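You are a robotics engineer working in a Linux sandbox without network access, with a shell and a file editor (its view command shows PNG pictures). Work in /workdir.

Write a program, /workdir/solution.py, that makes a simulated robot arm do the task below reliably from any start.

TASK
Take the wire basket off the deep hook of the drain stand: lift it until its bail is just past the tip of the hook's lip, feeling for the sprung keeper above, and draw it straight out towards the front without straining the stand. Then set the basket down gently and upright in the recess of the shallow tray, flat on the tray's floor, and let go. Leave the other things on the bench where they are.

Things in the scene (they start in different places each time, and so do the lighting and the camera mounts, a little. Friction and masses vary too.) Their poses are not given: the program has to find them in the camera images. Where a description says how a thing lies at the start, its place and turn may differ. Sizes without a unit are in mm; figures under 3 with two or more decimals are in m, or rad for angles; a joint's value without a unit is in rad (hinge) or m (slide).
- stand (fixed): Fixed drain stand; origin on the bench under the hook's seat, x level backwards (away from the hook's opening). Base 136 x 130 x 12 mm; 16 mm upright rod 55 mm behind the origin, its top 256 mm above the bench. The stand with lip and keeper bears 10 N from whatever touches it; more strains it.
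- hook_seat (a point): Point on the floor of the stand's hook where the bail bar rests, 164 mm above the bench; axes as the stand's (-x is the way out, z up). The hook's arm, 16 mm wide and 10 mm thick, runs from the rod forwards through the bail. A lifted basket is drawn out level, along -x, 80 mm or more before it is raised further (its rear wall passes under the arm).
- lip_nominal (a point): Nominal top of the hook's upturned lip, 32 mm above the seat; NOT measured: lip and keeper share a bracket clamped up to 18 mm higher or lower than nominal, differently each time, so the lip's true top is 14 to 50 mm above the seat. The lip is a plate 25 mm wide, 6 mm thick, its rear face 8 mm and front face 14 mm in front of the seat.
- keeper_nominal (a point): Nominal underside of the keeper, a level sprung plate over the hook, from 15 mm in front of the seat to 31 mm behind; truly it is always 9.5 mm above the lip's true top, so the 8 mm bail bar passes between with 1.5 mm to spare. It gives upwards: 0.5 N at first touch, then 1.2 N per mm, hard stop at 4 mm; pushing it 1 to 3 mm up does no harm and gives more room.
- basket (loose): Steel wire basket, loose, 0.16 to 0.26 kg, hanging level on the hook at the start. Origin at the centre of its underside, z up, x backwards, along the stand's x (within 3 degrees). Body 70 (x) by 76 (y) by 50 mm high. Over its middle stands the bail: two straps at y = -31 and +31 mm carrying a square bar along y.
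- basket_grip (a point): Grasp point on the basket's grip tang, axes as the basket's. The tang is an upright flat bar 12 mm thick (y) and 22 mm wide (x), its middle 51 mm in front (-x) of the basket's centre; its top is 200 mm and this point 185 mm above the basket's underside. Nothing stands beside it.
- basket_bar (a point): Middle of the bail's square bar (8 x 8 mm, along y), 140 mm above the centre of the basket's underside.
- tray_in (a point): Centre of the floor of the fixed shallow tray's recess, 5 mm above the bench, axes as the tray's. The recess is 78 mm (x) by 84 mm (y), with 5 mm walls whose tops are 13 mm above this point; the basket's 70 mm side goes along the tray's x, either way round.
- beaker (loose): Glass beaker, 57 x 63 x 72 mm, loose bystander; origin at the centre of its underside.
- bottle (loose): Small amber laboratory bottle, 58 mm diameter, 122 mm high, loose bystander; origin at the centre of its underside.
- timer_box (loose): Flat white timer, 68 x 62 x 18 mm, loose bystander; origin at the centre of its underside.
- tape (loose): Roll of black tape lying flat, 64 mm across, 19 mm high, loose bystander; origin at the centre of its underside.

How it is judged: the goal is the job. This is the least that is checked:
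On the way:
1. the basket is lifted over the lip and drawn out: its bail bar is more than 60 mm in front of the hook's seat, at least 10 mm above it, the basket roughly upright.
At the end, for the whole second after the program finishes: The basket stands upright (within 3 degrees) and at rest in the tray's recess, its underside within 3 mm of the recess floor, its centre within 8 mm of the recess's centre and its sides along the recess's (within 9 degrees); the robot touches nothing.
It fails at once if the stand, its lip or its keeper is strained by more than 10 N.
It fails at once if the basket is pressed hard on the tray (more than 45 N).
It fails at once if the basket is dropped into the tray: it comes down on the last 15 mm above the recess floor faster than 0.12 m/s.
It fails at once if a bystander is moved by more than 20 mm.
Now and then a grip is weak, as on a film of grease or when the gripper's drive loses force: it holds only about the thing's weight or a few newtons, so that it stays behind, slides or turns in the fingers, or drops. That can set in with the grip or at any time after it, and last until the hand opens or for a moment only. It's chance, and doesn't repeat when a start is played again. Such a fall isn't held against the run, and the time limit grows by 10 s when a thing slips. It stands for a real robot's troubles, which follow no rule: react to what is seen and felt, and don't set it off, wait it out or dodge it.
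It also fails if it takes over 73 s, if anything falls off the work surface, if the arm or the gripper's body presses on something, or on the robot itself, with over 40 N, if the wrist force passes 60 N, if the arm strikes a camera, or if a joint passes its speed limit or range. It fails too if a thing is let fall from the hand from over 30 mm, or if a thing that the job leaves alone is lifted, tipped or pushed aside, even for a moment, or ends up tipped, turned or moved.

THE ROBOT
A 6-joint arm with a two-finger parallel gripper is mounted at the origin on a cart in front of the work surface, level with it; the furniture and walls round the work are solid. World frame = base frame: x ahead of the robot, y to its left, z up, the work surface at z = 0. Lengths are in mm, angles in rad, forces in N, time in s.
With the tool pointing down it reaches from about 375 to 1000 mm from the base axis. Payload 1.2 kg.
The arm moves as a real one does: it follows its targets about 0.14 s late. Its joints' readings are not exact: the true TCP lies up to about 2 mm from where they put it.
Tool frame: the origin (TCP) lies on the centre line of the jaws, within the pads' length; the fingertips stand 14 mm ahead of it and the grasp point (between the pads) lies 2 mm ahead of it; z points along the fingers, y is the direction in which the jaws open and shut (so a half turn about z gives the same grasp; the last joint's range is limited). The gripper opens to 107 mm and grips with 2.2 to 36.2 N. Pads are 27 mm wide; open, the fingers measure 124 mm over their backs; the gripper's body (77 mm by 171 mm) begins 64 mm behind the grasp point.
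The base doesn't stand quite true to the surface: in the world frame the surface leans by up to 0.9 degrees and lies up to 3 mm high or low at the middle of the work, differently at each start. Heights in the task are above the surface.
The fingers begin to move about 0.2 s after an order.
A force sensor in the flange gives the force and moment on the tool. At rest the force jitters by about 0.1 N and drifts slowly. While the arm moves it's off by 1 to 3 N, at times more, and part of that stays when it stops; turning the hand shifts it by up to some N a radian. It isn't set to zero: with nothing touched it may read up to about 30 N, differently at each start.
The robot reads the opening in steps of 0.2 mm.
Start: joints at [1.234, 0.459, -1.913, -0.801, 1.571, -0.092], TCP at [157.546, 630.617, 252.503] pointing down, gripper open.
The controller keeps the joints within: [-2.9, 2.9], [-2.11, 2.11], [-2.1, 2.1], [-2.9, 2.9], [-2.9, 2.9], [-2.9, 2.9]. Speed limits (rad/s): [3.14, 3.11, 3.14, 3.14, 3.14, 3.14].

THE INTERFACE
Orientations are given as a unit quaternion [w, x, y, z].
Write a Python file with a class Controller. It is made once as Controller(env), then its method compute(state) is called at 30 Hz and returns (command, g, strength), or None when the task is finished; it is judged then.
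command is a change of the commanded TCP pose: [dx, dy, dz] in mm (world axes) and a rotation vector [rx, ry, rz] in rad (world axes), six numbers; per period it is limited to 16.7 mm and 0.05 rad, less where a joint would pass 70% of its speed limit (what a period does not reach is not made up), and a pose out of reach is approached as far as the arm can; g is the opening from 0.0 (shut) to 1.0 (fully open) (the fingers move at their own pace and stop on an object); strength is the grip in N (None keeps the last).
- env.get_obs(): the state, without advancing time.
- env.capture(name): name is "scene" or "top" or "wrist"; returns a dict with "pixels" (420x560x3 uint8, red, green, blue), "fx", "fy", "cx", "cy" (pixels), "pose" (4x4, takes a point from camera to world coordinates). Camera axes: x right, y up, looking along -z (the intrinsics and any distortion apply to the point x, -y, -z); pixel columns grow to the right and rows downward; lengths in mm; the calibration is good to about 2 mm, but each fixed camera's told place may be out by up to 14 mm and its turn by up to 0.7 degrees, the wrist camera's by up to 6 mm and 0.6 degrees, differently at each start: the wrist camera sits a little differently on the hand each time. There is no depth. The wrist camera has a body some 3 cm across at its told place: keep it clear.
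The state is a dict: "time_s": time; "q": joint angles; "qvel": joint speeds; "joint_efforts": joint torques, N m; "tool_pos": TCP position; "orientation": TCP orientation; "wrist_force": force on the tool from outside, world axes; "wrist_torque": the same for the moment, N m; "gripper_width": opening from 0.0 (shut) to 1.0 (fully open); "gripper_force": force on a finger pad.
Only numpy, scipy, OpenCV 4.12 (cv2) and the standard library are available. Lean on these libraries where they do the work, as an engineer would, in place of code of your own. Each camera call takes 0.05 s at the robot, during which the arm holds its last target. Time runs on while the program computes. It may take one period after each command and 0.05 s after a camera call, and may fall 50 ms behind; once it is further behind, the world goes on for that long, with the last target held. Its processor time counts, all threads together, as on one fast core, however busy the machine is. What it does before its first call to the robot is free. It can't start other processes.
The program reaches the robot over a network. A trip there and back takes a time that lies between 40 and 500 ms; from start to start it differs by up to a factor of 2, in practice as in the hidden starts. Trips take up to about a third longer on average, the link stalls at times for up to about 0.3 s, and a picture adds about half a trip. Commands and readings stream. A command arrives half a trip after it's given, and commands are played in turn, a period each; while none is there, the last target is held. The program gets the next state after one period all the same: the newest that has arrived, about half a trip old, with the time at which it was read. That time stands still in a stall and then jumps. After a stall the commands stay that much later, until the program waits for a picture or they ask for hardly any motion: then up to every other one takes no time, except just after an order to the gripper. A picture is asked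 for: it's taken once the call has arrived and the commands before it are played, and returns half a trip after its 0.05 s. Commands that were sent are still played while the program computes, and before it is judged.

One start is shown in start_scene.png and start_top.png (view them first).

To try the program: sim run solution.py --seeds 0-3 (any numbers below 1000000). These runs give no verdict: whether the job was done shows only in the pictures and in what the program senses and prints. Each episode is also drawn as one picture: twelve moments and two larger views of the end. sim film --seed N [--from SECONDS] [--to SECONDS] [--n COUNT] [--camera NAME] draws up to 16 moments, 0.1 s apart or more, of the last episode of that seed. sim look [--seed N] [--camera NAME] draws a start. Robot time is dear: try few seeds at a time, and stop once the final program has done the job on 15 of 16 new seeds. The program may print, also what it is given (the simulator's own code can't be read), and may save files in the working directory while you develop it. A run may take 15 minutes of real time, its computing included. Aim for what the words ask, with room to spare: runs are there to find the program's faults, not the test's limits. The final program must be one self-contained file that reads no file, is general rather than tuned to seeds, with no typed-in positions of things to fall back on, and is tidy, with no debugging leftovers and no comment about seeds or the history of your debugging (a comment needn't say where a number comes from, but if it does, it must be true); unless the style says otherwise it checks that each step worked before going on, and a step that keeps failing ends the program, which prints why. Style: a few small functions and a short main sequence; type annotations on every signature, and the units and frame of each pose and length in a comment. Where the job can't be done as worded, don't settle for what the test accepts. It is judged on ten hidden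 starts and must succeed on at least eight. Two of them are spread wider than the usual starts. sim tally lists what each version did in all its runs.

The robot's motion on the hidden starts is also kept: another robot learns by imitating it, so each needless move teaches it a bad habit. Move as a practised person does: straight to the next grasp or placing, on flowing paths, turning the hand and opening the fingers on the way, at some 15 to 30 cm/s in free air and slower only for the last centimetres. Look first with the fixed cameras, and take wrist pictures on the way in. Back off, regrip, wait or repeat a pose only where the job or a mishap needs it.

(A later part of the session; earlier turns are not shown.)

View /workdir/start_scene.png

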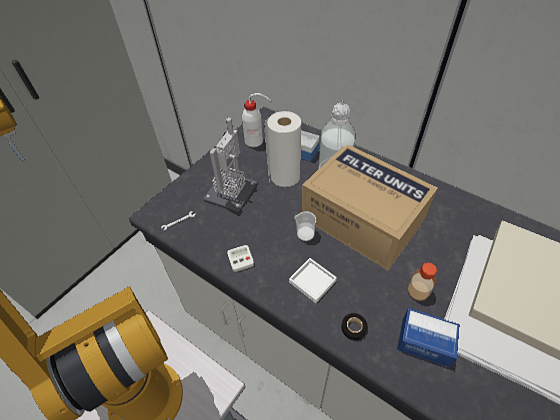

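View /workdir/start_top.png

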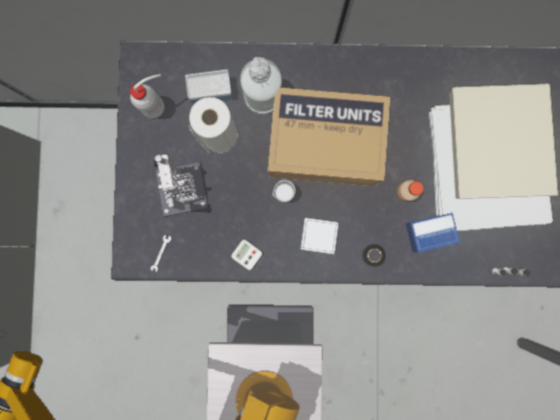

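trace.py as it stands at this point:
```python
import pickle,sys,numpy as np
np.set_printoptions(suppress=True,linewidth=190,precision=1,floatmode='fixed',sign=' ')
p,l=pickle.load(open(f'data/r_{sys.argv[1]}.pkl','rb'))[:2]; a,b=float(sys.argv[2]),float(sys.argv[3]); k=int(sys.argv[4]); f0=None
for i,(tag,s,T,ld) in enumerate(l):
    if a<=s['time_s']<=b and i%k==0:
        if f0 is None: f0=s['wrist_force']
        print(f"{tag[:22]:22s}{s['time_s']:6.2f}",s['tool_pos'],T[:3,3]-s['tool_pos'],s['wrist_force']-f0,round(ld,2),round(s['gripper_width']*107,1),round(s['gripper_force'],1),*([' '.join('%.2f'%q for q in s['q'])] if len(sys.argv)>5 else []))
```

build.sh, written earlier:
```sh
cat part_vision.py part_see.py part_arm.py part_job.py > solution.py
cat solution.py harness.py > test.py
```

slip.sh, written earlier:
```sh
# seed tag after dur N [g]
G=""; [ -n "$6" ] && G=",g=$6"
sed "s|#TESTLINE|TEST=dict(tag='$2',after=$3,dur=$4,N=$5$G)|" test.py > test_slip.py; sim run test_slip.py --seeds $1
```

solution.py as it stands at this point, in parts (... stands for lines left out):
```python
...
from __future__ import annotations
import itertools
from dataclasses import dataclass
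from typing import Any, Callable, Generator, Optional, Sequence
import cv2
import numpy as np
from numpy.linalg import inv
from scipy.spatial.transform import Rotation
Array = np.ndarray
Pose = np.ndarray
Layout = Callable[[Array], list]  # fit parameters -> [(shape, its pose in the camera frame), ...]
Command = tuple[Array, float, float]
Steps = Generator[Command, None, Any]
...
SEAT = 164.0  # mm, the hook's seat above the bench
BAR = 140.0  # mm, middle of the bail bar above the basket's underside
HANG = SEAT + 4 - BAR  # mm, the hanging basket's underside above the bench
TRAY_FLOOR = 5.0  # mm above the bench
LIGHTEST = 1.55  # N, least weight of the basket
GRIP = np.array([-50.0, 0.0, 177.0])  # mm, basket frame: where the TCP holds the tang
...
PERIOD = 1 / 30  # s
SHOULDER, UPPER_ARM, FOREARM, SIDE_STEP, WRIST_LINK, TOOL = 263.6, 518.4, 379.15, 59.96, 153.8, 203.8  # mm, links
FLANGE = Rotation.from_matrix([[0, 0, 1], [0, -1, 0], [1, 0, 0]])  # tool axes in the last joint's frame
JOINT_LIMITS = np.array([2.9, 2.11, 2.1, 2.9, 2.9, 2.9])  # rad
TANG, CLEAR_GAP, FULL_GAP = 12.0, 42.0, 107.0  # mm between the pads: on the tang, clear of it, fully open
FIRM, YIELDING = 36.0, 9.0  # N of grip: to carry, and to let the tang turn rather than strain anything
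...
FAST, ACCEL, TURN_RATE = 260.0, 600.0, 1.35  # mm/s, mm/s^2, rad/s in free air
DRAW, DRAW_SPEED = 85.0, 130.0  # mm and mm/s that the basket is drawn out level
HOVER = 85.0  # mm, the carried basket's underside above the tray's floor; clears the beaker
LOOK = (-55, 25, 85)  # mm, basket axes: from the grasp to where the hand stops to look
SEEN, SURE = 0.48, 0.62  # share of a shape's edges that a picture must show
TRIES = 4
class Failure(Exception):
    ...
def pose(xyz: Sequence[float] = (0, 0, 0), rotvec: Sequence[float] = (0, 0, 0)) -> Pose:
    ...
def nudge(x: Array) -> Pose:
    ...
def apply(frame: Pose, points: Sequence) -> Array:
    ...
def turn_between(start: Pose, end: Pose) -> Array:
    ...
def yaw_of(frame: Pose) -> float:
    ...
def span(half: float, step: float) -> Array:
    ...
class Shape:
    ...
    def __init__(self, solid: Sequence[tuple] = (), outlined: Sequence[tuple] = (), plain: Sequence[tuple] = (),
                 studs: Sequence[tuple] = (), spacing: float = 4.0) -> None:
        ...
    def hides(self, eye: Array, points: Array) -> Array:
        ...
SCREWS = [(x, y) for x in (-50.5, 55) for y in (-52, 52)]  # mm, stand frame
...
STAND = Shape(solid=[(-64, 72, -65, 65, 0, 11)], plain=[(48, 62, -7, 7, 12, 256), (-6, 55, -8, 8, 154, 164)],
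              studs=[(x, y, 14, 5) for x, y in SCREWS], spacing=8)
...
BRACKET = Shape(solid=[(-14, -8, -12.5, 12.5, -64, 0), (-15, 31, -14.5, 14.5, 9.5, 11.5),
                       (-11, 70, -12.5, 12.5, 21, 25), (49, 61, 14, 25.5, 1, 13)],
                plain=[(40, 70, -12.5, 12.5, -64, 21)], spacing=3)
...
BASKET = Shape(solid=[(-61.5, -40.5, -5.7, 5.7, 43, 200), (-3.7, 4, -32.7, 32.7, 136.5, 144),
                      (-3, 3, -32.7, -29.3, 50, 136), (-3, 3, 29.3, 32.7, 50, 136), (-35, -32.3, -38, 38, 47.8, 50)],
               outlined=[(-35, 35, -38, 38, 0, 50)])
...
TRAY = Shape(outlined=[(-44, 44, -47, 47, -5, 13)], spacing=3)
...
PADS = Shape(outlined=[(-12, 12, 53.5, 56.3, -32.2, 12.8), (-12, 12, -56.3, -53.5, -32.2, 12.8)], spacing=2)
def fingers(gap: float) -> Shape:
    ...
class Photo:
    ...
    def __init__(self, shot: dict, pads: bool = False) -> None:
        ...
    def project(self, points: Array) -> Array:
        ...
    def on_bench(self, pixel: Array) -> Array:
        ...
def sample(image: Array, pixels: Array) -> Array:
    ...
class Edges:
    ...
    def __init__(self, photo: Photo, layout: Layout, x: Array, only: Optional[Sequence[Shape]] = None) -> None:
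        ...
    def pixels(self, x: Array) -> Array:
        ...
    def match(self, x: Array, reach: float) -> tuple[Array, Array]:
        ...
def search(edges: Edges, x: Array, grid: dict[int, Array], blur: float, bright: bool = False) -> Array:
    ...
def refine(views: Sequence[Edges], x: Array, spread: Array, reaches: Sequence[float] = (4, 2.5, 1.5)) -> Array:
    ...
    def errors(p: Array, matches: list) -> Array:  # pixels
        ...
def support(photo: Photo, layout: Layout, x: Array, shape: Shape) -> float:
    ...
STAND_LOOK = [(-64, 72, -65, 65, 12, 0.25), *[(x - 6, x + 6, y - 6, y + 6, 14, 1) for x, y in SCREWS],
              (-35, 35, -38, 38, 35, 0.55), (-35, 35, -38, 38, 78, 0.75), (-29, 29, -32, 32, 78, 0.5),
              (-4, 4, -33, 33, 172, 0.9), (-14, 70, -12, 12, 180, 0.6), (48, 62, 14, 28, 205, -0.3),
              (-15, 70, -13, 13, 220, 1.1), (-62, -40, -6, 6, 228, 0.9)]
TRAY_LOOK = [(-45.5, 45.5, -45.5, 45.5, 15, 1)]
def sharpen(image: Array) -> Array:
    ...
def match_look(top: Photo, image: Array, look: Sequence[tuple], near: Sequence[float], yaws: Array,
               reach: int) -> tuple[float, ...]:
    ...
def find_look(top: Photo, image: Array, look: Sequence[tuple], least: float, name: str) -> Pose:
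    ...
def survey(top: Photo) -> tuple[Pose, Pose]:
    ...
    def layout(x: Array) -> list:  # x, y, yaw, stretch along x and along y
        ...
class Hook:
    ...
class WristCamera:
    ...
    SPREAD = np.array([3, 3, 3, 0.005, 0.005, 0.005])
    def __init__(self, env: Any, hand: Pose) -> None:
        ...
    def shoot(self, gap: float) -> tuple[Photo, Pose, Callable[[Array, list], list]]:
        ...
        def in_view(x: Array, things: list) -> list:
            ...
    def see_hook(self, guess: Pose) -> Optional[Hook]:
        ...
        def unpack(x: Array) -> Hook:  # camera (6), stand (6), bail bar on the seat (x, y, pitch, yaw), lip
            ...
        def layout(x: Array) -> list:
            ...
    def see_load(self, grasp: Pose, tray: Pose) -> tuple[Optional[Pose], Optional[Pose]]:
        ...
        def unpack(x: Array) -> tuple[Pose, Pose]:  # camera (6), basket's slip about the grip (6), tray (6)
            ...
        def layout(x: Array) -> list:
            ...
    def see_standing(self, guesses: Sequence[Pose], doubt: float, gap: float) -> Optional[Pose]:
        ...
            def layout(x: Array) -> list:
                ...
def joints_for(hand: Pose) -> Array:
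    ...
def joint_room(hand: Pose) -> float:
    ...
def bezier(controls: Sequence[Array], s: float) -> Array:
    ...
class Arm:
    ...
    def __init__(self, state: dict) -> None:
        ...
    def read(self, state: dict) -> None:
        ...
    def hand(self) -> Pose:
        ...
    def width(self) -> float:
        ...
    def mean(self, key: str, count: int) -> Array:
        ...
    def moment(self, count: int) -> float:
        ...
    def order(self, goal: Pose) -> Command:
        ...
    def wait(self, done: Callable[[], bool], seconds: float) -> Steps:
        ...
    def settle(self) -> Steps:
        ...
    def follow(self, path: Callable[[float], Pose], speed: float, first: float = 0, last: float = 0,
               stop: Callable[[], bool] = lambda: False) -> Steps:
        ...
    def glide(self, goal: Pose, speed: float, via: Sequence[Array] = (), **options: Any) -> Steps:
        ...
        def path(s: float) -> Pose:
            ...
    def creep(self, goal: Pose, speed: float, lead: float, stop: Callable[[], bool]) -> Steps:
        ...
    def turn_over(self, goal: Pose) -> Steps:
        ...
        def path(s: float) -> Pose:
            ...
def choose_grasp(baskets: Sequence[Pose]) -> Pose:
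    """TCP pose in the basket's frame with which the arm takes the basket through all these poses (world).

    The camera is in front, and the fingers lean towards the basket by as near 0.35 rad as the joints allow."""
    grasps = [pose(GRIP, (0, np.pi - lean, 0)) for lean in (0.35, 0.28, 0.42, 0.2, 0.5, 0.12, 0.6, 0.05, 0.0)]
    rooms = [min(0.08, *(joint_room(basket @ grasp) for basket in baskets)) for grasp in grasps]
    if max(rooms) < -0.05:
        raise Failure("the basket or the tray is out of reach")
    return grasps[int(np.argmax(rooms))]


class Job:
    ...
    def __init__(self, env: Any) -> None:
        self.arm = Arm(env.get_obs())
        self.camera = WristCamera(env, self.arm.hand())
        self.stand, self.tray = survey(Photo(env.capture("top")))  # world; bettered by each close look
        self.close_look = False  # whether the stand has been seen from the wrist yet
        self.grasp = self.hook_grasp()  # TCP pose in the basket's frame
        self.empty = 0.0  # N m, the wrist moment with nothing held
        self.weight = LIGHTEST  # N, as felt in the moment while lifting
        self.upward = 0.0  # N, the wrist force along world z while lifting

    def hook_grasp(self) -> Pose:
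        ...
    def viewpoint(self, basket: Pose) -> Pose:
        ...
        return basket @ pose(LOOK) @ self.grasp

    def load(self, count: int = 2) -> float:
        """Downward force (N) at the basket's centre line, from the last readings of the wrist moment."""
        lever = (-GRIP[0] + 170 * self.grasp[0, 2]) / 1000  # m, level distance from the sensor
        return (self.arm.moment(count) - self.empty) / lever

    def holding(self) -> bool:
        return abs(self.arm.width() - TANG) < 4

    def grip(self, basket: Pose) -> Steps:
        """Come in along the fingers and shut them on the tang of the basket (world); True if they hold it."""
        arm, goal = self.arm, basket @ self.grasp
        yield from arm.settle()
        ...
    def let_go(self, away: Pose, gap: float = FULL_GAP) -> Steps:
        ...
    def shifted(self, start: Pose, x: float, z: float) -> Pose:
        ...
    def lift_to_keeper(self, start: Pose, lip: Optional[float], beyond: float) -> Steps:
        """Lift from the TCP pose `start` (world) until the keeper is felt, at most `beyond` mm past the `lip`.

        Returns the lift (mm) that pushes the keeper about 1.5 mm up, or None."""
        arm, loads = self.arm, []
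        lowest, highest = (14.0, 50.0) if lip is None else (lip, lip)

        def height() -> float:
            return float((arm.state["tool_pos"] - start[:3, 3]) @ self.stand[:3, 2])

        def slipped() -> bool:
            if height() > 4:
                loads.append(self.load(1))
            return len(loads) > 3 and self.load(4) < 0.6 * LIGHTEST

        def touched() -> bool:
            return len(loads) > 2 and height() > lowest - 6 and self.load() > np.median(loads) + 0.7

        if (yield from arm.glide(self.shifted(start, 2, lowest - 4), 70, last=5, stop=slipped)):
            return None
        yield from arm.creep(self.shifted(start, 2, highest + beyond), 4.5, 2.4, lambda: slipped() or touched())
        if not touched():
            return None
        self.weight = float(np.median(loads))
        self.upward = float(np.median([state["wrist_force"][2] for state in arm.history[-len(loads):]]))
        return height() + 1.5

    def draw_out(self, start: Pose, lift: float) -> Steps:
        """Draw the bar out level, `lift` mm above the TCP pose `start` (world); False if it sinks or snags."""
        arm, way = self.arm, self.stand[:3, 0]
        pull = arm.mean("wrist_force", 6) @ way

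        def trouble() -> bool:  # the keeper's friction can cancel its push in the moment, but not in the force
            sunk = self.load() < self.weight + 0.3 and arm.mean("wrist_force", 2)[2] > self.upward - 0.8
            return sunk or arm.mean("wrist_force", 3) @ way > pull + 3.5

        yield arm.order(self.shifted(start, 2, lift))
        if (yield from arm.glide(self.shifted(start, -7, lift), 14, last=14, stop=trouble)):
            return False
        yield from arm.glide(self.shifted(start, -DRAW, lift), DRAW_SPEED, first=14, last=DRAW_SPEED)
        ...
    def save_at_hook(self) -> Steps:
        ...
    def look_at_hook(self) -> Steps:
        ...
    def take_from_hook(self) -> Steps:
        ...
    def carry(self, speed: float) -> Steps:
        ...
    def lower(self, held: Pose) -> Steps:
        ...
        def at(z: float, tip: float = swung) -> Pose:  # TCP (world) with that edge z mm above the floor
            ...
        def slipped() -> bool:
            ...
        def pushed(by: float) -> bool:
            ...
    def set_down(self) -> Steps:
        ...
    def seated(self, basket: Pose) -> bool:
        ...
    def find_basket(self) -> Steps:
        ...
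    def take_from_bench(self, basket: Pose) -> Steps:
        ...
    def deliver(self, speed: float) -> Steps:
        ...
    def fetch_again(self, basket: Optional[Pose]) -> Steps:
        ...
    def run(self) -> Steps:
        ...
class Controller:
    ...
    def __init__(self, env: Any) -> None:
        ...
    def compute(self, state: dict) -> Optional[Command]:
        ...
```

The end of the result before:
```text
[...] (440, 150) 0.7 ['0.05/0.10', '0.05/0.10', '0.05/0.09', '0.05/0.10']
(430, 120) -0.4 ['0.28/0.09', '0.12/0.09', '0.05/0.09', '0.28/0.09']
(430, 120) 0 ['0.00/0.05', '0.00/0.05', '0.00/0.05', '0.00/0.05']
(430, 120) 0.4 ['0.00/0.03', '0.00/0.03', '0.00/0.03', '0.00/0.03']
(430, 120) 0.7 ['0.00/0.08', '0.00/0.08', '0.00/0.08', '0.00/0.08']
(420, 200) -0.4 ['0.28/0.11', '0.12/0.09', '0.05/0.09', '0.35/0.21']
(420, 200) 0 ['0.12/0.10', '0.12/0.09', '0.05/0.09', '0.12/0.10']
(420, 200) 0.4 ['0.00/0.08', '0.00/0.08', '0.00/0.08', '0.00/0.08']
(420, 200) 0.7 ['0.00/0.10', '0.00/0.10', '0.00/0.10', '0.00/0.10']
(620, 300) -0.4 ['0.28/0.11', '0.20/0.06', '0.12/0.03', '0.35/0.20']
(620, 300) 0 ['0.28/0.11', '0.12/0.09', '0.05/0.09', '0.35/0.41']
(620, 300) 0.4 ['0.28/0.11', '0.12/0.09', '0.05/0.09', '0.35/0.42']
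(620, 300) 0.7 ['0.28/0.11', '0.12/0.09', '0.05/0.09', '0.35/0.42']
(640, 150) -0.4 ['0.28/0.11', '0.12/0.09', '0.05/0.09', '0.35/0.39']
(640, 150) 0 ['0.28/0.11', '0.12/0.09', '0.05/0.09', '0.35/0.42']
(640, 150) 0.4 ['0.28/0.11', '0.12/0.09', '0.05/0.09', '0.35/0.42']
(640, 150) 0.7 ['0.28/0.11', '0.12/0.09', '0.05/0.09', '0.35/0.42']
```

```bash
cd /workdir && sed -i 's/^TRIES = 4/TRIES = 6/' solution.py && sh build.sh && sim run test.py --seeds 114 | cut -c1-900; sed 's/for lean in (0.35, 0.28, 0.42, 0.2, 0.5, 0.12, 0.6, 0.05, 0.0)/for lean in (0.0,)/' test.py > test_up.py; sim run test_up.py --seeds 25-26 | cut -c1-900; python3 an.py | tail -4
```

```text
seed 114: ran (16.07 s, 0.31 s of it while the program computed)
  peaks (forces smoothed over 0.04 s; joint_speed as a share of its limit): {'wrist_N': 5.41, 'joint_speed': 0.47}
  printed:
    Done: the basket stands in the tray.
    94938422 lean 0.05 stand [468.2 178.3  -5. ] tray [ 424.1 -130.6    0.8] maxq3 1.94 maxq4 2.44
      pic (2, 'B') 0.79 [19.3  7.9 -5.  -0.6 -0.1  1.8 -0.6  1.8 -0.4  0.1 17. ]
      pic (2, 'K') 0.76 
      pic (3, 'B') 0.71 [ 1.4 -0.3 -1.3 -0.   0.1 -0.  -0.   4.3  0.8  0.   0.   0.5]
      pic (3, 'T') 0.90 
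      pic (4, 'B') 0.80 [-0.1 -0.8 -0.1 -0.5 -0.3  1.2]
      min grip force 35.99872291088104
seed 114 drawn, picture: /workdir/pics/film_57_114.png
1 run
seed 25: ran (15.58 s, 0.31 s of it while the program computed)
  peaks (forces smoothed over 0.04 s; joint_speed as a share of its limit): {'wrist_N': 6.34, 'joint_speed': 0.49}
  printed:
    Done: the basket stands in the tray.
    98085960 lean 0.0 stand [563.4 173.1  -1. ] tray [ 434.3 -197.6    5.3] maxq3 1.91 maxq4 2.63
      pic (2, 'B') 0.71 [11.4  8.5 -1.  -0.3  0.2  1.9 -0.3 -3.4  0.1  1.1 -8.2]
      pic (2, 'K') 0.71 
      pic (3, 'B') 0.76 [ 0.7 -0.4 -1.  -0.   0.2 -0.  -1.  -2.7  1.3 -0.   0.   0.2]
      pic (3, 'T') 0.90 
      pic (4, 'B') 0.73 [-0.4 -0.7 -0.1 -0.5  0.7  1. ]
      min grip force 35.99283277988434
seed 26: ran (17.2 s, 0.31 s of it while the program computed)
  peaks (forces smoothed over 0.04 s; joint_speed as a share of its limit): {'wrist_N': 6.81, 'joint_speed': 0.49}
  printed:
    Done: the basket stands in the tray.
    91350384 lean 0.0 stand [607.3 265.   -3.8] tray [ 475.9 -126.8    2.5] maxq3 1.91 maxq4 2.79
      pic (2, 'B') 0.68 [12.  -8.5 -3.8 -0.2  0.1  1.9  0.3  0.1  0.  -2.   4.4]
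      pic (2, 'K') 0.50 
      pic (3, 'B') 0.76 [ 0.9 -0.3 -2.  -0.1 -0.3  0.1  3.4 -4.7  1.4 -0.   0.   0.7]
      pic (3, 'T') 0.93 
      pic (4, 'B') 0.73 [-0.1 -0.8 -2.  -0.4  0.2  0.5]
      min grip force 35.994974970817566
seed 25 drawn, picture: /workdir/pics/film_59_25.png
seed 26 drawn, picture: /workdir/pics/film_59_26.png
2 run
93366396 lean 0.20 w 2.43  pregrip -0.06 pre: dL 1.84 dF 0.28 | touch dF 1.84 | draw dL [ 0.73  1.52] dF [ 1.78  2.54  3.22] fz2-fz -0.29 draw_out
94938422 lean 0.06 w 2.47  pregrip -0.30 pre: dL 0.09 dF 0.43 | touch dF 1.10 | draw dL [ 0.14  0.88] dF [ 0.94  1.69  3.00] fz2-fz -0.04 draw_out
98085960 lean 0.01 w 2.03  pregrip 0.30 pre: dL 0.24 dF 0.50 | touch dF 0.66 | draw dL [ 0.63  1.48] dF [ 0.42  1.01  2.39] fz2-fz -0.03 draw_out
91350384 lean 0.00 w 2.31  pregrip 0.87 pre: dL 0.44 dF 2.14 | touch dF 3.63 | draw dL [ 0.64  1.28] dF [ 3.51  4.22  4.84] fz2-fz -2.18 draw_out
```

```bash
cd /workdir && python3 trace.py 91350384 5.6 9.4 2 | cut -c1-130
```

```text
grip/wait               5.64 [ 558.9  255.6  203.6] [ 0.0  0.5 -2.2] [ 0.0  0.0  0.0] 1.66 42.0 0.0
grip/wait               5.71 [ 559.0  255.8  202.1] [-0.1  0.3 -0.8] [-0.3 -0.2  0.4] 1.72 42.0 0.0
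grip/wait               5.78 [ 559.1  255.8  201.8] [-0.2  0.3 -0.5] [ 0.5 -0.1  0.8] 1.75 41.7 0.0
grip/wait               5.84 [ 559.1  255.9  201.7] [-0.2  0.2 -0.3] [ 0.1 -0.4  0.5] 1.77 33.5 0.0
grip/wait               5.91 [ 559.2  255.8  201.6] [-0.3  0.3 -0.3] [ 0.1  0.0  1.0] -0.04 20.9 0.0
lift_to_keeper/follow   5.97 [ 559.1  255.9  201.6] [-0.2  0.3  0.4] [-0.5 -0.7  1.2] 1.24 11.9 36.0
lift_to_keeper/follow   6.04 [ 559.2  255.7  201.6] [-0.1  0.4  3.8] [-0.1  0.1  1.3] -0.24 11.9 36.0
lift_to_keeper/follow   6.11 [ 559.2  255.7  201.5] [ 0.2  0.5  8.4] [-0.3 -0.2  1.4] 0.29 11.9 36.0
lift_to_keeper/follow   6.17 [ 559.2  255.7  201.6] [  0.5   0.6  13.1] [ 0.3  0.3  1.1] -0.68 11.9 36.0
lift_to_keeper/follow   6.24 [ 559.0  255.6  202.2] [  1.0   0.9  17.1] [-0.2 -0.0 -1.5] 1.28 11.9 36.0
lift_to_keeper/follow   6.31 [ 559.1  255.5  204.6] [  1.2   1.0  19.3] [ 0.2  0.2 -1.6] 2.49 11.9 36.0
lift_to_keeper/follow   6.38 [ 559.5  255.6  208.8] [  1.1   1.0  19.8] [ 0.5 -0.1 -1.6] 2.2 11.9 36.0
lift_to_keeper/follow   6.44 [ 559.9  255.7  213.9] [  0.9   1.0  18.7] [ 0.5  0.5 -1.5] 2.31 11.9 36.0
lift_to_keeper/creep    6.51 [ 560.3  255.8  219.1] [  0.6   0.9  14.6] [ 0.8  0.3 -1.0] 2.26 11.9 36.0
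lift_to_keeper/creep    6.58 [ 560.7  255.9  224.1] [ 0.2  0.8  9.6] [-0.3  0.0 -1.9] 2.21 11.9 36.0
lift_to_keeper/creep    6.64 [ 561.0  256.0  228.5] [-0.1  0.7  5.1] [ 0.2 -0.5 -1.5] 2.13 11.9 36.0
lift_to_keeper/creep    6.71 [ 561.2  256.1  231.5] [-0.3  0.6  2.3] [ 0.1 -0.1 -1.4] 2.25 11.9 36.0
lift_to_keeper/creep    6.78 [ 561.2  256.1  232.8] [-0.4  0.6  1.4] [ 0.0 -0.1 -1.4] 2.4 11.9 36.0
lift_to_keeper/creep    6.84 [ 561.2  256.1  233.0] [-0.3  0.6  1.4] [ 0.5 -0.3 -1.7] 2.27 11.9 36.0
lift_to_keeper/creep    6.91 [ 561.1  256.0  233.2] [-0.3  0.6  1.5] [ 0.2  0.2 -1.7] 2.31 11.9 36.0
lift_to_keeper/creep    6.97 [ 561.1  256.0  233.4] [-0.3  0.6  1.7] [-0.2 -0.2 -1.6] 2.4 11.9 36.0
lift_to_keeper/creep    7.04 [ 561.2  256.0  233.5] [-0.3  0.6  1.8] [ 0.2 -0.3 -1.7] 2.38 11.9 36.0
lift_to_keeper/creep    7.11 [ 561.2  256.0  233.7] [-0.3  0.6  1.9] [ 0.5 -0.4 -1.6] 2.3 11.9 36.0
lift_to_keeper/creep    7.17 [ 561.2  256.0  234.0] [-0.3  0.7  1.9] [ 0.3 -0.5 -1.7] 2.21 11.9 36.0
lift_to_keeper/creep    7.24 [ 561.2  256.0  234.4] [-0.3  0.6  1.8] [ 0.1 -0.2 -1.8] 2.33 11.9 36.0
lift_to_keeper/creep    7.31 [ 561.2  256.1  234.8] [-0.3  0.6  1.7] [ 0.4 -0.8 -1.9] 2.28 11.9 36.0
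lift_to_keeper/creep    7.38 [ 561.2  256.0  235.2] [-0.3  0.6  1.7] [ 0.3 -0.2 -1.7] 2.12 11.9 36.0
lift_to_keeper/creep    7.44 [ 561.2  256.1  235.5] [-0.3  0.6  1.6] [ 0.3 -0.8 -1.6] 2.22 11.9 36.0
lift_to_keeper/creep    7.51 [ 561.2  256.1  235.8] [-0.3  0.6  1.6] [ 0.3 -0.5 -1.3] 2.13 11.9 36.0
lift_to_keeper/creep    7.58 [ 561.2  256.1  236.1] [-0.3  0.6  1.6] [ 0.1 -0.4 -1.6] 2.01 11.9 36.0
lift_to_keeper/creep    7.64 [ 561.2  256.1  236.4] [-0.3  0.6  1.6] [ 0.6 -0.4 -1.5] 2.04 11.9 36.0
lift_to_keeper/creep    7.71 [ 561.2  256.1  236.7] [-0.3  0.6  1.6] [ 0.4  0.0 -1.4] 2.05 11.9 36.0
lift_to_keeper/creep    7.78 [ 561.2  256.1  237.0] [-0.3  0.6  1.6] [ 0.3 -0.1 -1.7] 2.21 11.9 36.0
lift_to_keeper/creep    7.84 [ 561.2  256.1  237.3] [-0.3  0.6  1.7] [ 0.5  0.1 -2.4] 2.61 11.9 36.0
lift_to_keeper/creep    7.91 [ 561.2  256.1  237.5] [-0.3  0.6  1.8] [ 0.5  0.2 -2.9] 2.51 11.9 36.0
lift_to_keeper/creep    7.97 [ 561.2  256.1  237.7] [-0.3  0.6  1.8] [ 0.6 -0.1 -3.2] 2.58 11.9 36.0
lift_to_keeper/creep    8.04 [ 561.2  256.1  238.0] [-0.3  0.6  1.9] [ 0.7 -0.1 -3.7] 2.59 11.9 36.0
lift_to_keeper/creep    8.11 [ 561.2  256.1  238.3] [-0.3  0.6  1.9] [ 0.8  0.1 -3.5] 2.74 11.9 36.0
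lift_to_keeper/creep    8.18 [ 561.2  256.1  238.5] [-0.3  0.6  1.9] [ 0.8 -0.2 -3.9] 2.74 11.9 36.0
lift_to_keeper/creep    8.24 [ 561.2  256.1  238.8] [-0.3  0.6  1.9] [ 0.7 -0.1 -4.2] 2.79 11.9 36.0
lift_to_keeper/creep    8.31 [ 561.2  256.1  239.1] [-0.3  0.6  1.9] [ 0.7 -0.0 -4.5] 2.85 11.9 36.0
lift_to_keeper/creep    8.38 [ 561.2  256.1  239.4] [-0.3  0.6  1.9] [ 0.5  0.0 -5.0] 3.0 11.9 36.0
take_from_hook/draw_ou  8.44 [ 561.2  256.1  239.7] [-0.3  0.6  1.5] [ 0.5  0.1 -5.4] 3.07 11.9 36.0
draw_out/follow         8.51 [ 561.2  256.1  240.0] [-1.2  0.4  1.2] [ 0.9  0.3 -5.5] 2.93 11.9 36.0
draw_out/follow         8.57 [ 561.2  256.1  240.3] [-2.2  0.2  0.9] [ 0.8 -0.1 -5.7] 3.04 11.9 36.0
draw_out/follow         8.63 [ 561.2  256.1  240.5] [-3.1 -0.0  0.8] [ 0.9 -0.0 -6.1] 3.08 11.9 36.0
draw_out/follow         8.71 [ 560.9  255.9  240.7] [-3.7 -0.1  0.5] [ 1.2 -0.2 -6.1] 3.11 11.9 36.0
draw_out/follow         8.78 [ 560.2  255.7  240.7] [-3.9 -0.1  0.5] [ 1.2 -0.3 -6.5] 3.11 11.9 36.0
draw_out/follow         8.84 [ 559.4  255.4  240.8] [-3.9 -0.0  0.5] [ 0.6 -0.2 -6.2] 3.4 11.9 36.0
draw_out/follow         8.91 [ 558.5  255.1  240.8] [-4.0  0.1  0.4] [ 0.9 -0.1 -6.7] 3.59 11.9 36.0
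draw_out/follow         8.97 [ 557.6  254.8  240.9] [-4.0  0.2  0.4] [ 1.3  0.1 -6.4] 3.59 11.9 36.0
draw_out/follow         9.04 [ 556.8  254.6  240.9] [-4.0  0.2  0.3] [ 1.1  0.1 -6.3] 3.4 11.9 36.0
draw_out/follow         9.11 [ 555.8  254.4  240.9] [-3.7  0.2  0.4] [ 1.1 -0.3 -6.4] 3.22 11.9 36.0
draw_out/follow         9.18 [ 554.9  254.2  240.9] [-5.6 -0.3  0.4] [ 1.2  0.3 -6.4] 3.15 11.9 36.0
draw_out/follow         9.24 [ 553.9  254.1  240.9] [-10.1  -1.5   0.4] [ 1.1 -0.0 -6.3] 3.15 11.9 36.0
draw_out/follow         9.31 [ 553.0  254.0  240.8] [-17.1  -3.2   0.4] [ 1.2 -0.3 -6.5] 2.77 11.9 36.0
draw_out/follow         9.38 [ 551.3  253.6  240.5] [-23.8  -4.8   0.8] [ 1.1 -0.6 -5.5] 2.05 11.9 36.0
```

```bash
cd /workdir && cat > an2.py <<'E'
import pickle,glob,os,numpy as np
for f in sorted(glob.glob('data/r_*.pkl'),key=os.path.getmtime):
    try: p,l=pickle.load(open(f,'rb'))[:2]
    except Exception: continue
    if len(l[0])<4: continue
    tags=[a[0] for a in l]; F=np.array([a[1]['wrist_force'] for a in l]); L=np.array([a[3] for a in l]); P=np.array([a[1]['tool_pos'] for a in l]); T=np.array([a[2][:3,3] for a in l])
    S=(L-np.convolve(F[:,2],np.ones(2)/2)[:len(l)])/2
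    for i in range(1,len(l)):
        if tags[i].endswith('draw_out') and tags[i-1].startswith('lift'):
            a=i
            while tags[a-1].startswith('lift'): a-=1
            lf=[k for k in range(a,i+12) if P[k,2]-P[a,2]>4]
            sc={k:S[k]-np.median(S[lf[0]:k+1]) for k in lf[2:] if tags[k].endswith('creep') and P[k,2]>P[i,2]-9 or k>=i}
            k0=next((k for k,v in sc.items() if v>0.75),None)
            pre=max([v for k,v in sc.items() if k<k0-6],default=0)
            w=np.median(S[lf[0]:k0+1]); b=i+1
            while b<len(l) and tags[b].startswith('draw_out') and np.linalg.norm(T[b,:2]-T[i,:2])<9.2: b+=1
            print(f[7:-4],'lean %.2f  pre max %.2f  trigger dz %.2f  draw min %.2f'%(np.arcsin(np.hypot(*l[i][2][:2,2])),pre,P[k0,2]-P[i,2],(S[k0:max(b,k0+1)]-w).min()),tags[b][:8],np.round(S[b-1:b+2]-w,2) if tags[b][0]=='s' else '')
E
python3 an2.py
```

```text
92430298 lean 0.36  pre max 0.18  trigger dz -0.14  draw min 0.87 draw_out 
92081511 lean 0.37  pre max 0.20  trigger dz 0.00  draw min 0.86 draw_out 
93434501 lean 0.35  pre max 0.11  trigger dz -0.11  draw min 0.91 draw_out 
92886347 lean 0.35  pre max 0.28  trigger dz 0.23  draw min 0.81 draw_out 
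96092504 lean 0.28  pre max 0.25  trigger dz 0.00  draw min 0.86 draw_out 
91881006 lean 0.36  pre max -0.01  trigger dz 0.00  draw min 0.79 draw_out 
92606339 lean 0.35  pre max 0.13  trigger dz 0.00  draw min 0.92 draw_out 
94615974 lean 0.36  pre max 0.15  trigger dz 0.24  draw min 0.81 draw_out 
92969641 lean 0.35  pre max 0.17  trigger dz -0.12  draw min 0.83 draw_out 
91899910 lean 0.34  pre max 0.17  trigger dz -0.14  draw min 0.76 draw_out 
90499909 lean 0.36  pre max 0.07  trigger dz 0.23  draw min 0.80 draw_out 
92450614 lean 0.20  pre max 0.17  trigger dz -0.27  draw min 0.85 draw_out 
93772194 lean 0.34  pre max 0.35  trigger dz -0.12  draw min 0.78 draw_out 
94762558 lean 0.36  pre max 0.26  trigger dz 0.11  draw min 0.90 draw_out 
92026516 lean 0.35  pre max 0.18  trigger dz -0.11  draw min 0.81 draw_out 
92128923 lean 0.21  pre max 0.28  trigger dz 0.00  draw min 0.80 draw_out 
91700265 lean 0.36  pre max 0.19  trigger dz -0.21  draw min 0.72 save_at_ [ 1.67  0.34 -0.62]
91700265 lean 0.36  pre max 0.17  trigger dz -0.10  draw min 0.76 draw_out 
89755896 lean 0.35  pre max 0.24  trigger dz 0.00  draw min 0.76 save_at_ [ 0.93  0.2  -1.19]
89755896 lean 0.35  pre max 0.19  trigger dz 0.10  draw min 0.88 draw_out 
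100601094 lean 0.36  pre max 0.28  trigger dz -0.10  draw min 0.81 draw_out 
91948499 lean 0.34  pre max 0.20  trigger dz -0.38  draw min 0.78 draw_out 
97883058 lean 0.36  pre max 0.33  trigger dz 0.00  draw min 0.86 draw_out 
93143790 lean 0.34  pre max 0.24  trigger dz 0.00  draw min 0.76 draw_out 
94287926 lean 0.36  pre max 0.28  trigger dz -0.15  draw min 0.88 draw_out 
95740761 lean 0.36  pre max 0.22  trigger dz -0.12  draw min 0.86 draw_out 
93366396 lean 0.20  pre max 0.29  trigger dz -0.56  draw min 0.88 draw_out 
94938422 lean 0.06  pre max 0.24  trigger dz 0.00  draw min 1.01 draw_out 
98085960 lean 0.01  pre max 0.18  trigger dz 0.00  draw min 0.70 draw_out 
91350384 lean 0.00  pre max 0.24  trigger dz -2.14  draw min 0.76 draw_out
```

```bash
cd /workdir && python3 - <<'E'
s=open('solution.py').read()
def rep(a,b):
    global s
    assert s.count(a)==1,a
    s=s.replace(a,b)
rep("""        self.weight = LIGHTEST  # N, as felt in the moment while lifting
        self.upward = 0.0  # N, the wrist force along world z while lifting
""","""        self.free = 0.0  # N, what `press` reads with the basket lifted and touching nothing
""")
rep("""    def holding(self) -> bool:
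""",'''    def press(self) -> float:
        """Downward force (N, plus an offset) on the basket, from the wrist's moment and force alike.

        The force alone is noisy, and in the moment the keeper's friction can cancel its push."""
        return (self.load(1) - self.arm.mean("wrist_force", 2)[2]) / 2

    def holding(self) -> bool:
''')
rep("self.load(1) - self.arm","self.load() - self.arm")
rep("        arm, loads = self.arm, []\n","        arm, presses = self.arm, []\n")
rep("""                loads.append(self.load(1))
            return len(loads) > 3 and""","""                presses.append(self.press())
            return len(presses) > 3 and""")
rep("return len(loads) > 2 and height() > lowest - 6 and self.load() > np.median(loads) + 0.7","return len(presses) > 2 and height() > lowest - 6 and self.press() > np.median(presses) + 0.75")
rep("""        self.weight = float(np.median(loads))
        self.upward = float(np.median([state["wrist_force"][2] for state in arm.history[-len(loads):]]))
""","""        self.free = float(np.median(presses))
""")
rep("""        def trouble() -> bool:  # the keeper's friction can cancel its push in the moment, but not in the force
            sunk = self.load() < self.weight + 0.3 and arm.mean("wrist_force", 2)[2] > self.upward - 0.8
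            return sunk or arm""","""        def trouble() -> bool:
            return self.press() < self.free + 0.3 or arm""")
open('solution.py','w').write(s)
E
grep -n "loads\|self.weight\|upward" solution.py; awk 'length>120' solution.py; sh build.sh
sed 's/for lean in (0.35, 0.28, 0.42, 0.2, 0.5, 0.12, 0.6, 0.05, 0.0)/for lean in (0.0,)/' test.py > test_up.py; sim run test_up.py --seeds 26 | cut -c1-900; python3 an.py | tail -1; sh slip.sh 114 draw_out/follow 0.15 99 2.2 | cut -c1-900
```

```text
203:        self.normals, self.weights = np.vstack(normals), np.concatenate(weights)
204:        self.usable = len(self.weights) > 30
796:        pushes = []  # N, upward force on the hand
seed 26: ran (16.77 s, 0.31 s of it while the program computed)
  peaks (forces smoothed over 0.04 s; joint_speed as a share of its limit): {'wrist_N': 5.58, 'joint_speed': 0.49}
  printed:
    Done: the basket stands in the tray.
    91350384 lean 0.0 stand [607.3 265.   -3.8] tray [ 475.9 -126.8    2.5] maxq3 1.91 maxq4 2.79
      pic (2, 'B') 0.68 [12.  -8.5 -3.8 -0.2  0.1  1.9  0.3  0.1  0.  -2.   4.4]
      pic (2, 'K') 0.50 
      pic (3, 'B') 0.75 [ 1.1 -0.3 -2.3 -0.1 -0.2  0.   3.4 -4.7  1.3  0.   0.   0.7]
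      pic (3, 'T') 0.94 
      pic (4, 'B') 0.70 [-0.1 -0.7 -2.  -0.5  0.1  0.7]
      min grip force 35.99450469017029
seed 26 drawn, picture: /workdir/pics/film_60_26.png
1 run
91350384 lean 0.00 w 2.27  pregrip 0.87 pre: dL 0.12 dF 0.24 | touch dF 1.22 | draw dL [ 0.14  0.61] dF [ 1.09  1.84  2.40] fz2-fz 0.05 draw_out
seed 114: ran (22.87 s, 0.33 s of it while the program computed)
  peaks (forces smoothed over 0.04 s; joint_speed as a share of its limit): {'wrist_N': 5.44, 'joint_speed': 0.47}
  printed:
    The basket slipped at the hook.
    Done: the basket stands in the tray.
    94938422 lean 0.05 stand [469.9 177.5  -8.3] tray [ 424.1 -130.9    0.6] maxq3 1.94 maxq4 2.44
      pic (2, 'B') 0.78 [19.3  8.  -5.1 -0.6 -0.1  1.8 -0.7  1.8 -0.4  0.1 16.9]
      pic (2, 'K') 0.75 
      pic (3, 'B') 0.79 [ 1.1 -0.4 -1.1  0.   6.2 -0.1  1.9 -0.4  0.   0.   0.   0.6]
      pic (3, 'T') 0.00 
      pic (4, 'B') 0.68 [ 1.5 -1.2 -3.3 -0.3  0.2 -0.3 -1.1  1.3  0.6 -0.2 18.3]
      pic (4, 'K') 0.58 
      pic (5, 'B') 0.74 [ 3.2 -0.4  4.2  0.1  1.8  0.1 -0.   3.9  0.7  0.   0.   0.6]
      pic (5, 'T') 0.89 
      pic (6, 'B') 0.81 [ 0.5 -0.6 -0.  -0.6 -0.3  0.9]
      min grip force 35.963101387023926
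    turn_over/follow@0.0 settle/wait@4.1 grip/follow@4.5 grip/wait@5.5 lift_to_keeper/follow@6.0 lift_to_keeper/creep@6.8 take_from_hook/draw_out@8.0 draw_out/follow@8.0 save_at_hook/follow@8.3 save_at_hook/wait@10.2 let_go/wait@10.4 let_go/follow@10.8 settle/wait@11.7 grip/follow@11.9 grip/wait@12.9 lift_to_keeper/follow@13.4 lift_to_keeper/creep@14.1 take_from_hook/draw_out@15.0 draw_out/follow@15.0 carry/follow@16.4 settle/wait@17.8 lower/follow@18.1 lower/creep@19.3 set_down/lower@20.2 let_go/wait@20.3 let_go/follow@20.7 run@21.4
seed 114 drawn, picture: /workdir/pics/film_61_114.png
1 run
```

```bash
cd /workdir && sim run solution.py --seeds 200-203; sim run solution.py --seeds 204-207
```

```text
seed 200: ran (16.29 s, 0.29 s of it while the program computed)
  peaks (forces smoothed over 0.04 s; joint_speed as a share of its limit): {'wrist_N': 6.03, 'joint_speed': 0.52}
  printed:
    Done: the basket stands in the tray.
seed 201: ran (15.87 s, 0.31 s of it while the program computed)
  peaks (forces smoothed over 0.04 s; joint_speed as a share of its limit): {'wrist_N': 5.12, 'joint_speed': 0.49}
  printed:
    Done: the basket stands in the tray.
seed 202: ran (16.82 s, 0.29 s of it while the program computed)
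  peaks (forces smoothed over 0.04 s; joint_speed as a share of its limit): {'wrist_N': 7.61, 'joint_speed': 0.5}
  printed:
    Done: the basket stands in the tray.
seed 203: ran (16.57 s, 0.29 s of it while the program computed)
  peaks (forces smoothed over 0.04 s; joint_speed as a share of its limit): {'wrist_N': 5.16, 'joint_speed': 0.52}
  printed:
    Done: the basket stands in the tray.
seed 200 drawn, picture: /workdir/pics/film_65_200.png
seed 201 drawn, picture: /workdir/pics/film_65_201.png
seed 202 drawn, picture: /workdir/pics/film_65_202.png
seed 203 drawn, picture: /workdir/pics/film_65_203.png
4 run
seed 204: ran (16.61 s, 0.29 s of it while the program computed)
  peaks (forces smoothed over 0.04 s; joint_speed as a share of its limit): {'wrist_N': 4.66, 'joint_speed': 0.51}
  printed:
    Done: the basket stands in the tray.
seed 205: ran (15.8 s, 0.29 s of it while the program computed)
  peaks (forces smoothed over 0.04 s; joint_speed as a share of its limit): {'wrist_N': 5.48, 'joint_speed': 0.52}
  printed:
    Done: the basket stands in the tray.
seed 206: ran (16.31 s, 0.29 s of it while the program computed)
  peaks (forces smoothed over 0.04 s; joint_speed as a share of its limit): {'wrist_N': 6.92, 'joint_speed': 0.49}
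  printed:
    Done: the basket stands in the tray.
seed 207: ran (16.39 s, 0.29 s of it while the program computed)
  peaks (forces smoothed over 0.04 s; joint_speed as a share of its limit): {'wrist_N': 5.73, 'joint_speed': 0.5}
  printed:
    Done: the basket stands in the tray.
seed 204 drawn, picture: /workdir/pics/film_69_204.png
seed 205 drawn, picture: /workdir/pics/film_69_205.png
seed 206 drawn, picture: /workdir/pics/film_69_206.png
seed 207 drawn, picture: /workdir/pics/film_69_207.png
4 run
```

```bash
cd /workdir && sim run solution.py --seeds 208-211; sim run solution.py --seeds 212-215
```

```text
seed 208: ran (16.18 s, 0.3 s of it while the program computed)
  peaks (forces smoothed over 0.04 s; joint_speed as a share of its limit): {'wrist_N': 4.75, 'joint_speed': 0.49}
  printed:
    Done: the basket stands in the tray.
seed 209: ran (15.55 s, 0.3 s of it while the program computed)
  peaks (forces smoothed over 0.04 s; joint_speed as a share of its limit): {'wrist_N': 6.56, 'joint_speed': 0.52}
  printed:
    Done: the basket stands in the tray.
seed 210: ran (16.42 s, 0.26 s of it while the program computed)
  peaks (forces smoothed over 0.04 s; joint_speed as a share of its limit): {'wrist_N': 9.17, 'joint_speed': 0.51}
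  printed:
    Done: the basket stands in the tray.
seed 211: ran (15.62 s, 0.24 s of it while the program computed)
  peaks (forces smoothed over 0.04 s; joint_speed as a share of its limit): {'wrist_N': 4.85, 'joint_speed': 0.51}
  printed:
    Done: the basket stands in the tray.
seed 208 drawn, picture: /workdir/pics/film_73_208.png
seed 209 drawn, picture: /workdir/pics/film_73_209.png
seed 210 drawn, picture: /workdir/pics/film_73_210.png
seed 211 drawn, picture: /workdir/pics/film_73_211.png
4 run
seed 212: ran (16.14 s, 0.29 s of it while the program computed)
  peaks (forces smoothed over 0.04 s; joint_speed as a share of its limit): {'wrist_N': 4.99, 'joint_speed': 0.49}
  printed:
    Done: the basket stands in the tray.
seed 213: ran (16.66 s, 0.31 s of it while the program computed)
  peaks (forces smoothed over 0.04 s; joint_speed as a share of its limit): {'wrist_N': 7.65, 'joint_speed': 0.51}
  printed:
    Done: the basket stands in the tray.
seed 214: ran (16.7 s, 0.37 s of it while the program computed)
  peaks (forces smoothed over 0.04 s; joint_speed as a share of its limit): {'wrist_N': 5.39, 'joint_speed': 0.48}
  printed:
    Done: the basket stands in the tray.
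seed 215: ran (16.19 s, 0.33 s of it while the program computed)
  peaks (forces smoothed over 0.04 s; joint_speed as a share of its limit): {'wrist_N': 6.93, 'joint_speed': 0.46}
  printed:
    Done: the basket stands in the tray.
seed 212 drawn, picture: /workdir/pics/film_77_212.png
seed 213 drawn, picture: /workdir/pics/film_77_213.png
seed 214 drawn, picture: /workdir/pics/film_77_214.png
seed 215 drawn, picture: /workdir/pics/film_77_215.png
4 run
```

```bash
cd /workdir && python3 - <<'E'
import cv2,glob,numpy as np
W=[];T=[]
for s in range(200,216):
    im=cv2.imread(glob.glob(f'pics/film_*_{s}.png')[0])
    w=im[675+60:675+360,170:470].copy(); cv2.putText(w,str(s),(4,16),0,.55,(0,255,255),2); W.append(w)
    t=cv2.resize(im[675+40:675+350,700:1200],(400,248),interpolation=cv2.INTER_AREA); cv2.putText(t,str(s),(4,16),0,.55,(0,255,255),2); T.append(t)
g=lambda A:np.vstack([np.hstack(A[i:i+4]) for i in range(0,16,4)])
cv2.imwrite('endw.png',g(W)); cv2.imwrite('endt.png',g(T))
E
sim tally | tail -40
```

View /workdir/endw.png

View /workdir/endt.png

```text
versions 1-14: 31 runs
version 15, test_slip.py: 1 runs, on seeds 21; peak wrist force 6 N, highest fall 0 mm, largest shift of a thing to be left alone 0 mm
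version 16, test_slip.py: 1 runs, on seeds 22; peak wrist force 20 N, highest fall 0 mm, largest shift of a thing to be left alone 0 mm
version 17, test_slip.py: 1 runs, on seeds 23; peak wrist force 5 N, highest fall 41 mm, largest shift of a thing to be left alone 0 mm
version 18, test_slip.py: 1 runs, on seeds 22; peak wrist force 11 N, highest fall 0 mm, largest shift of a thing to be left alone 0 mm
version 19, test_slip.py: 1 runs, on seeds 24; peak wrist force 6 N, highest fall 1 mm, largest shift of a thing to be left alone 0 mm
version 20, test.py: 4 runs, on seeds 24,102,113-114; peak wrist force 9 N, highest fall 0 mm, largest shift of a thing to be left alone 0 mm
version 21, solution.py: 16 runs, on seeds 100-115; peak wrist force 9 N, highest fall 0 mm, largest shift of a thing to be left alone 0 mm
version 22, test.py: 1 runs, on seeds 114; peak wrist force 5 N, highest fall 0 mm, largest shift of a thing to be left alone 0 mm
version 23, test_up.py: 2 runs, on seeds 25-26; peak wrist force 7 N, highest fall 0 mm, largest shift of a thing to be left alone 0 mm
version 24, test_up.py: 1 runs, on seeds 26; peak wrist force 6 N, highest fall 0 mm, largest shift of a thing to be left alone 0 mm
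version 25, test_slip.py: 1 runs, on seeds 114; peak wrist force 5 N, highest fall 0 mm, largest shift of a thing to be left alone 0 mm
version 26, solution.py as it stands: 16 runs, on seeds 200-215; peak wrist force 9 N, highest fall 0 mm, largest shift of a thing to be left alone 0 mm
```

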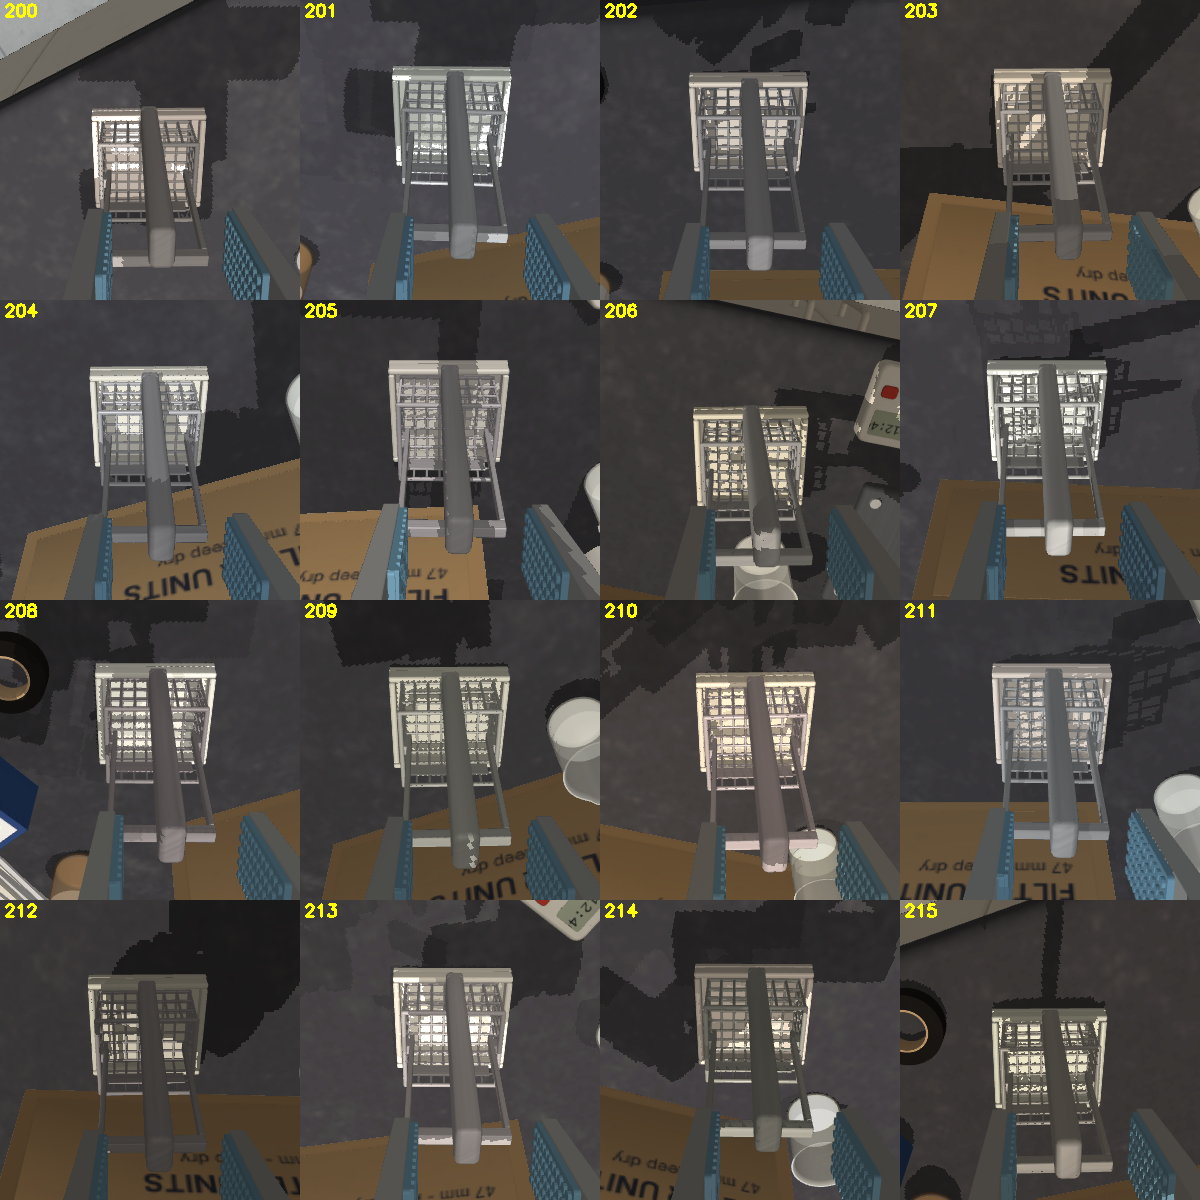

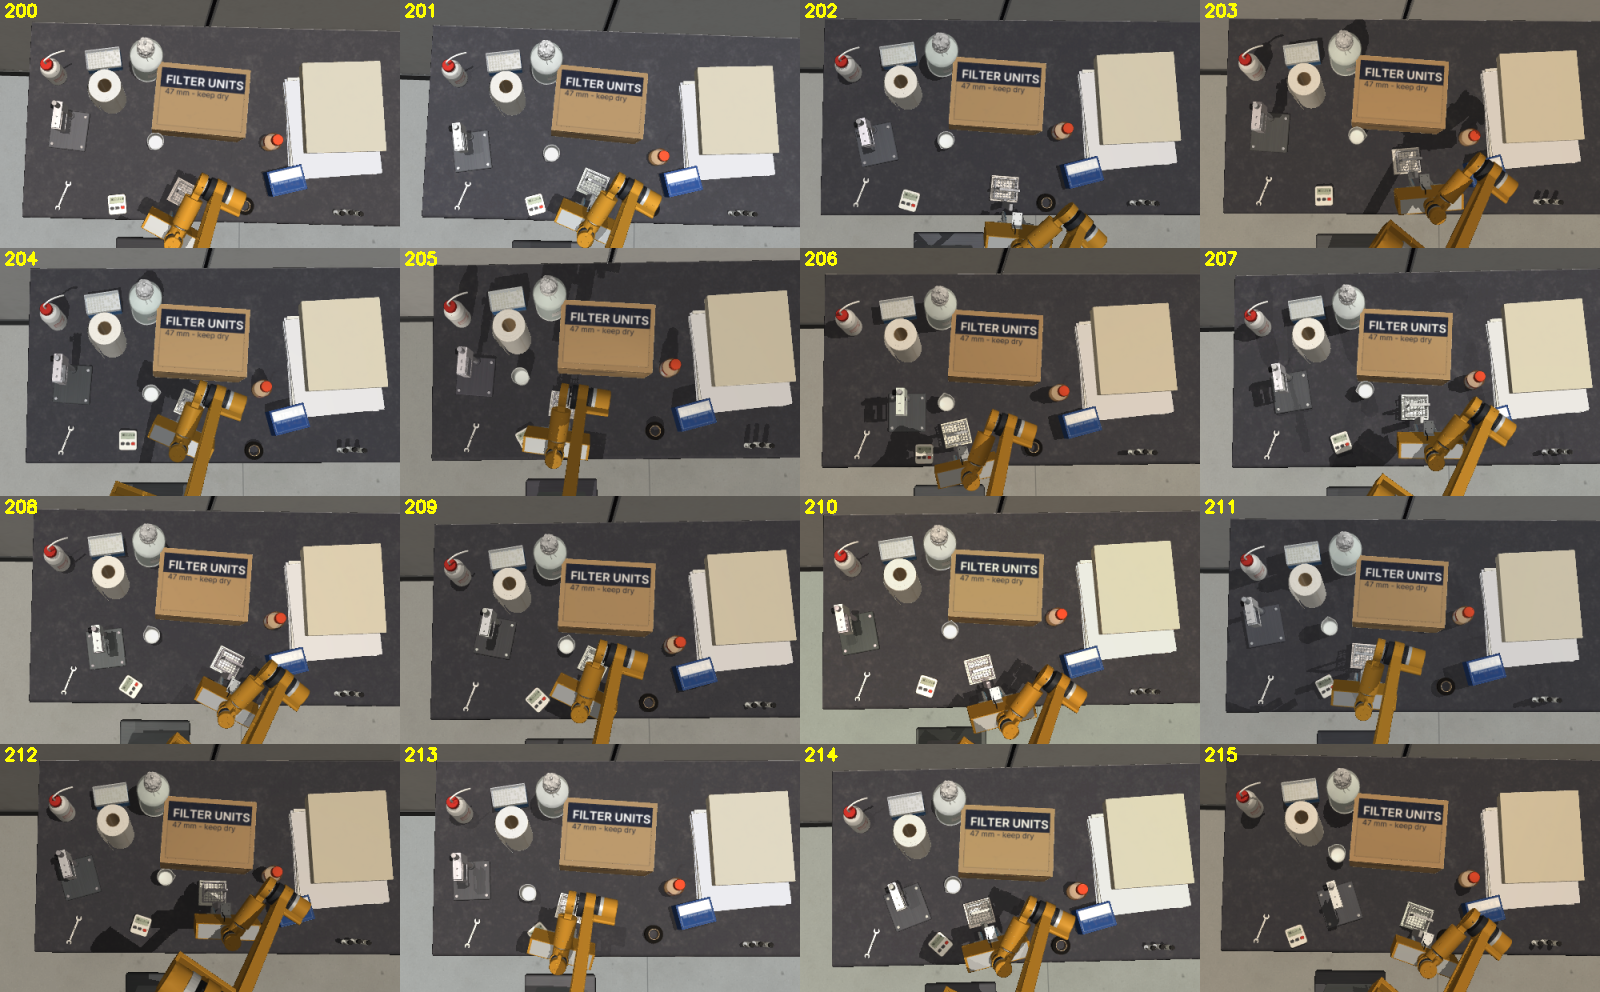

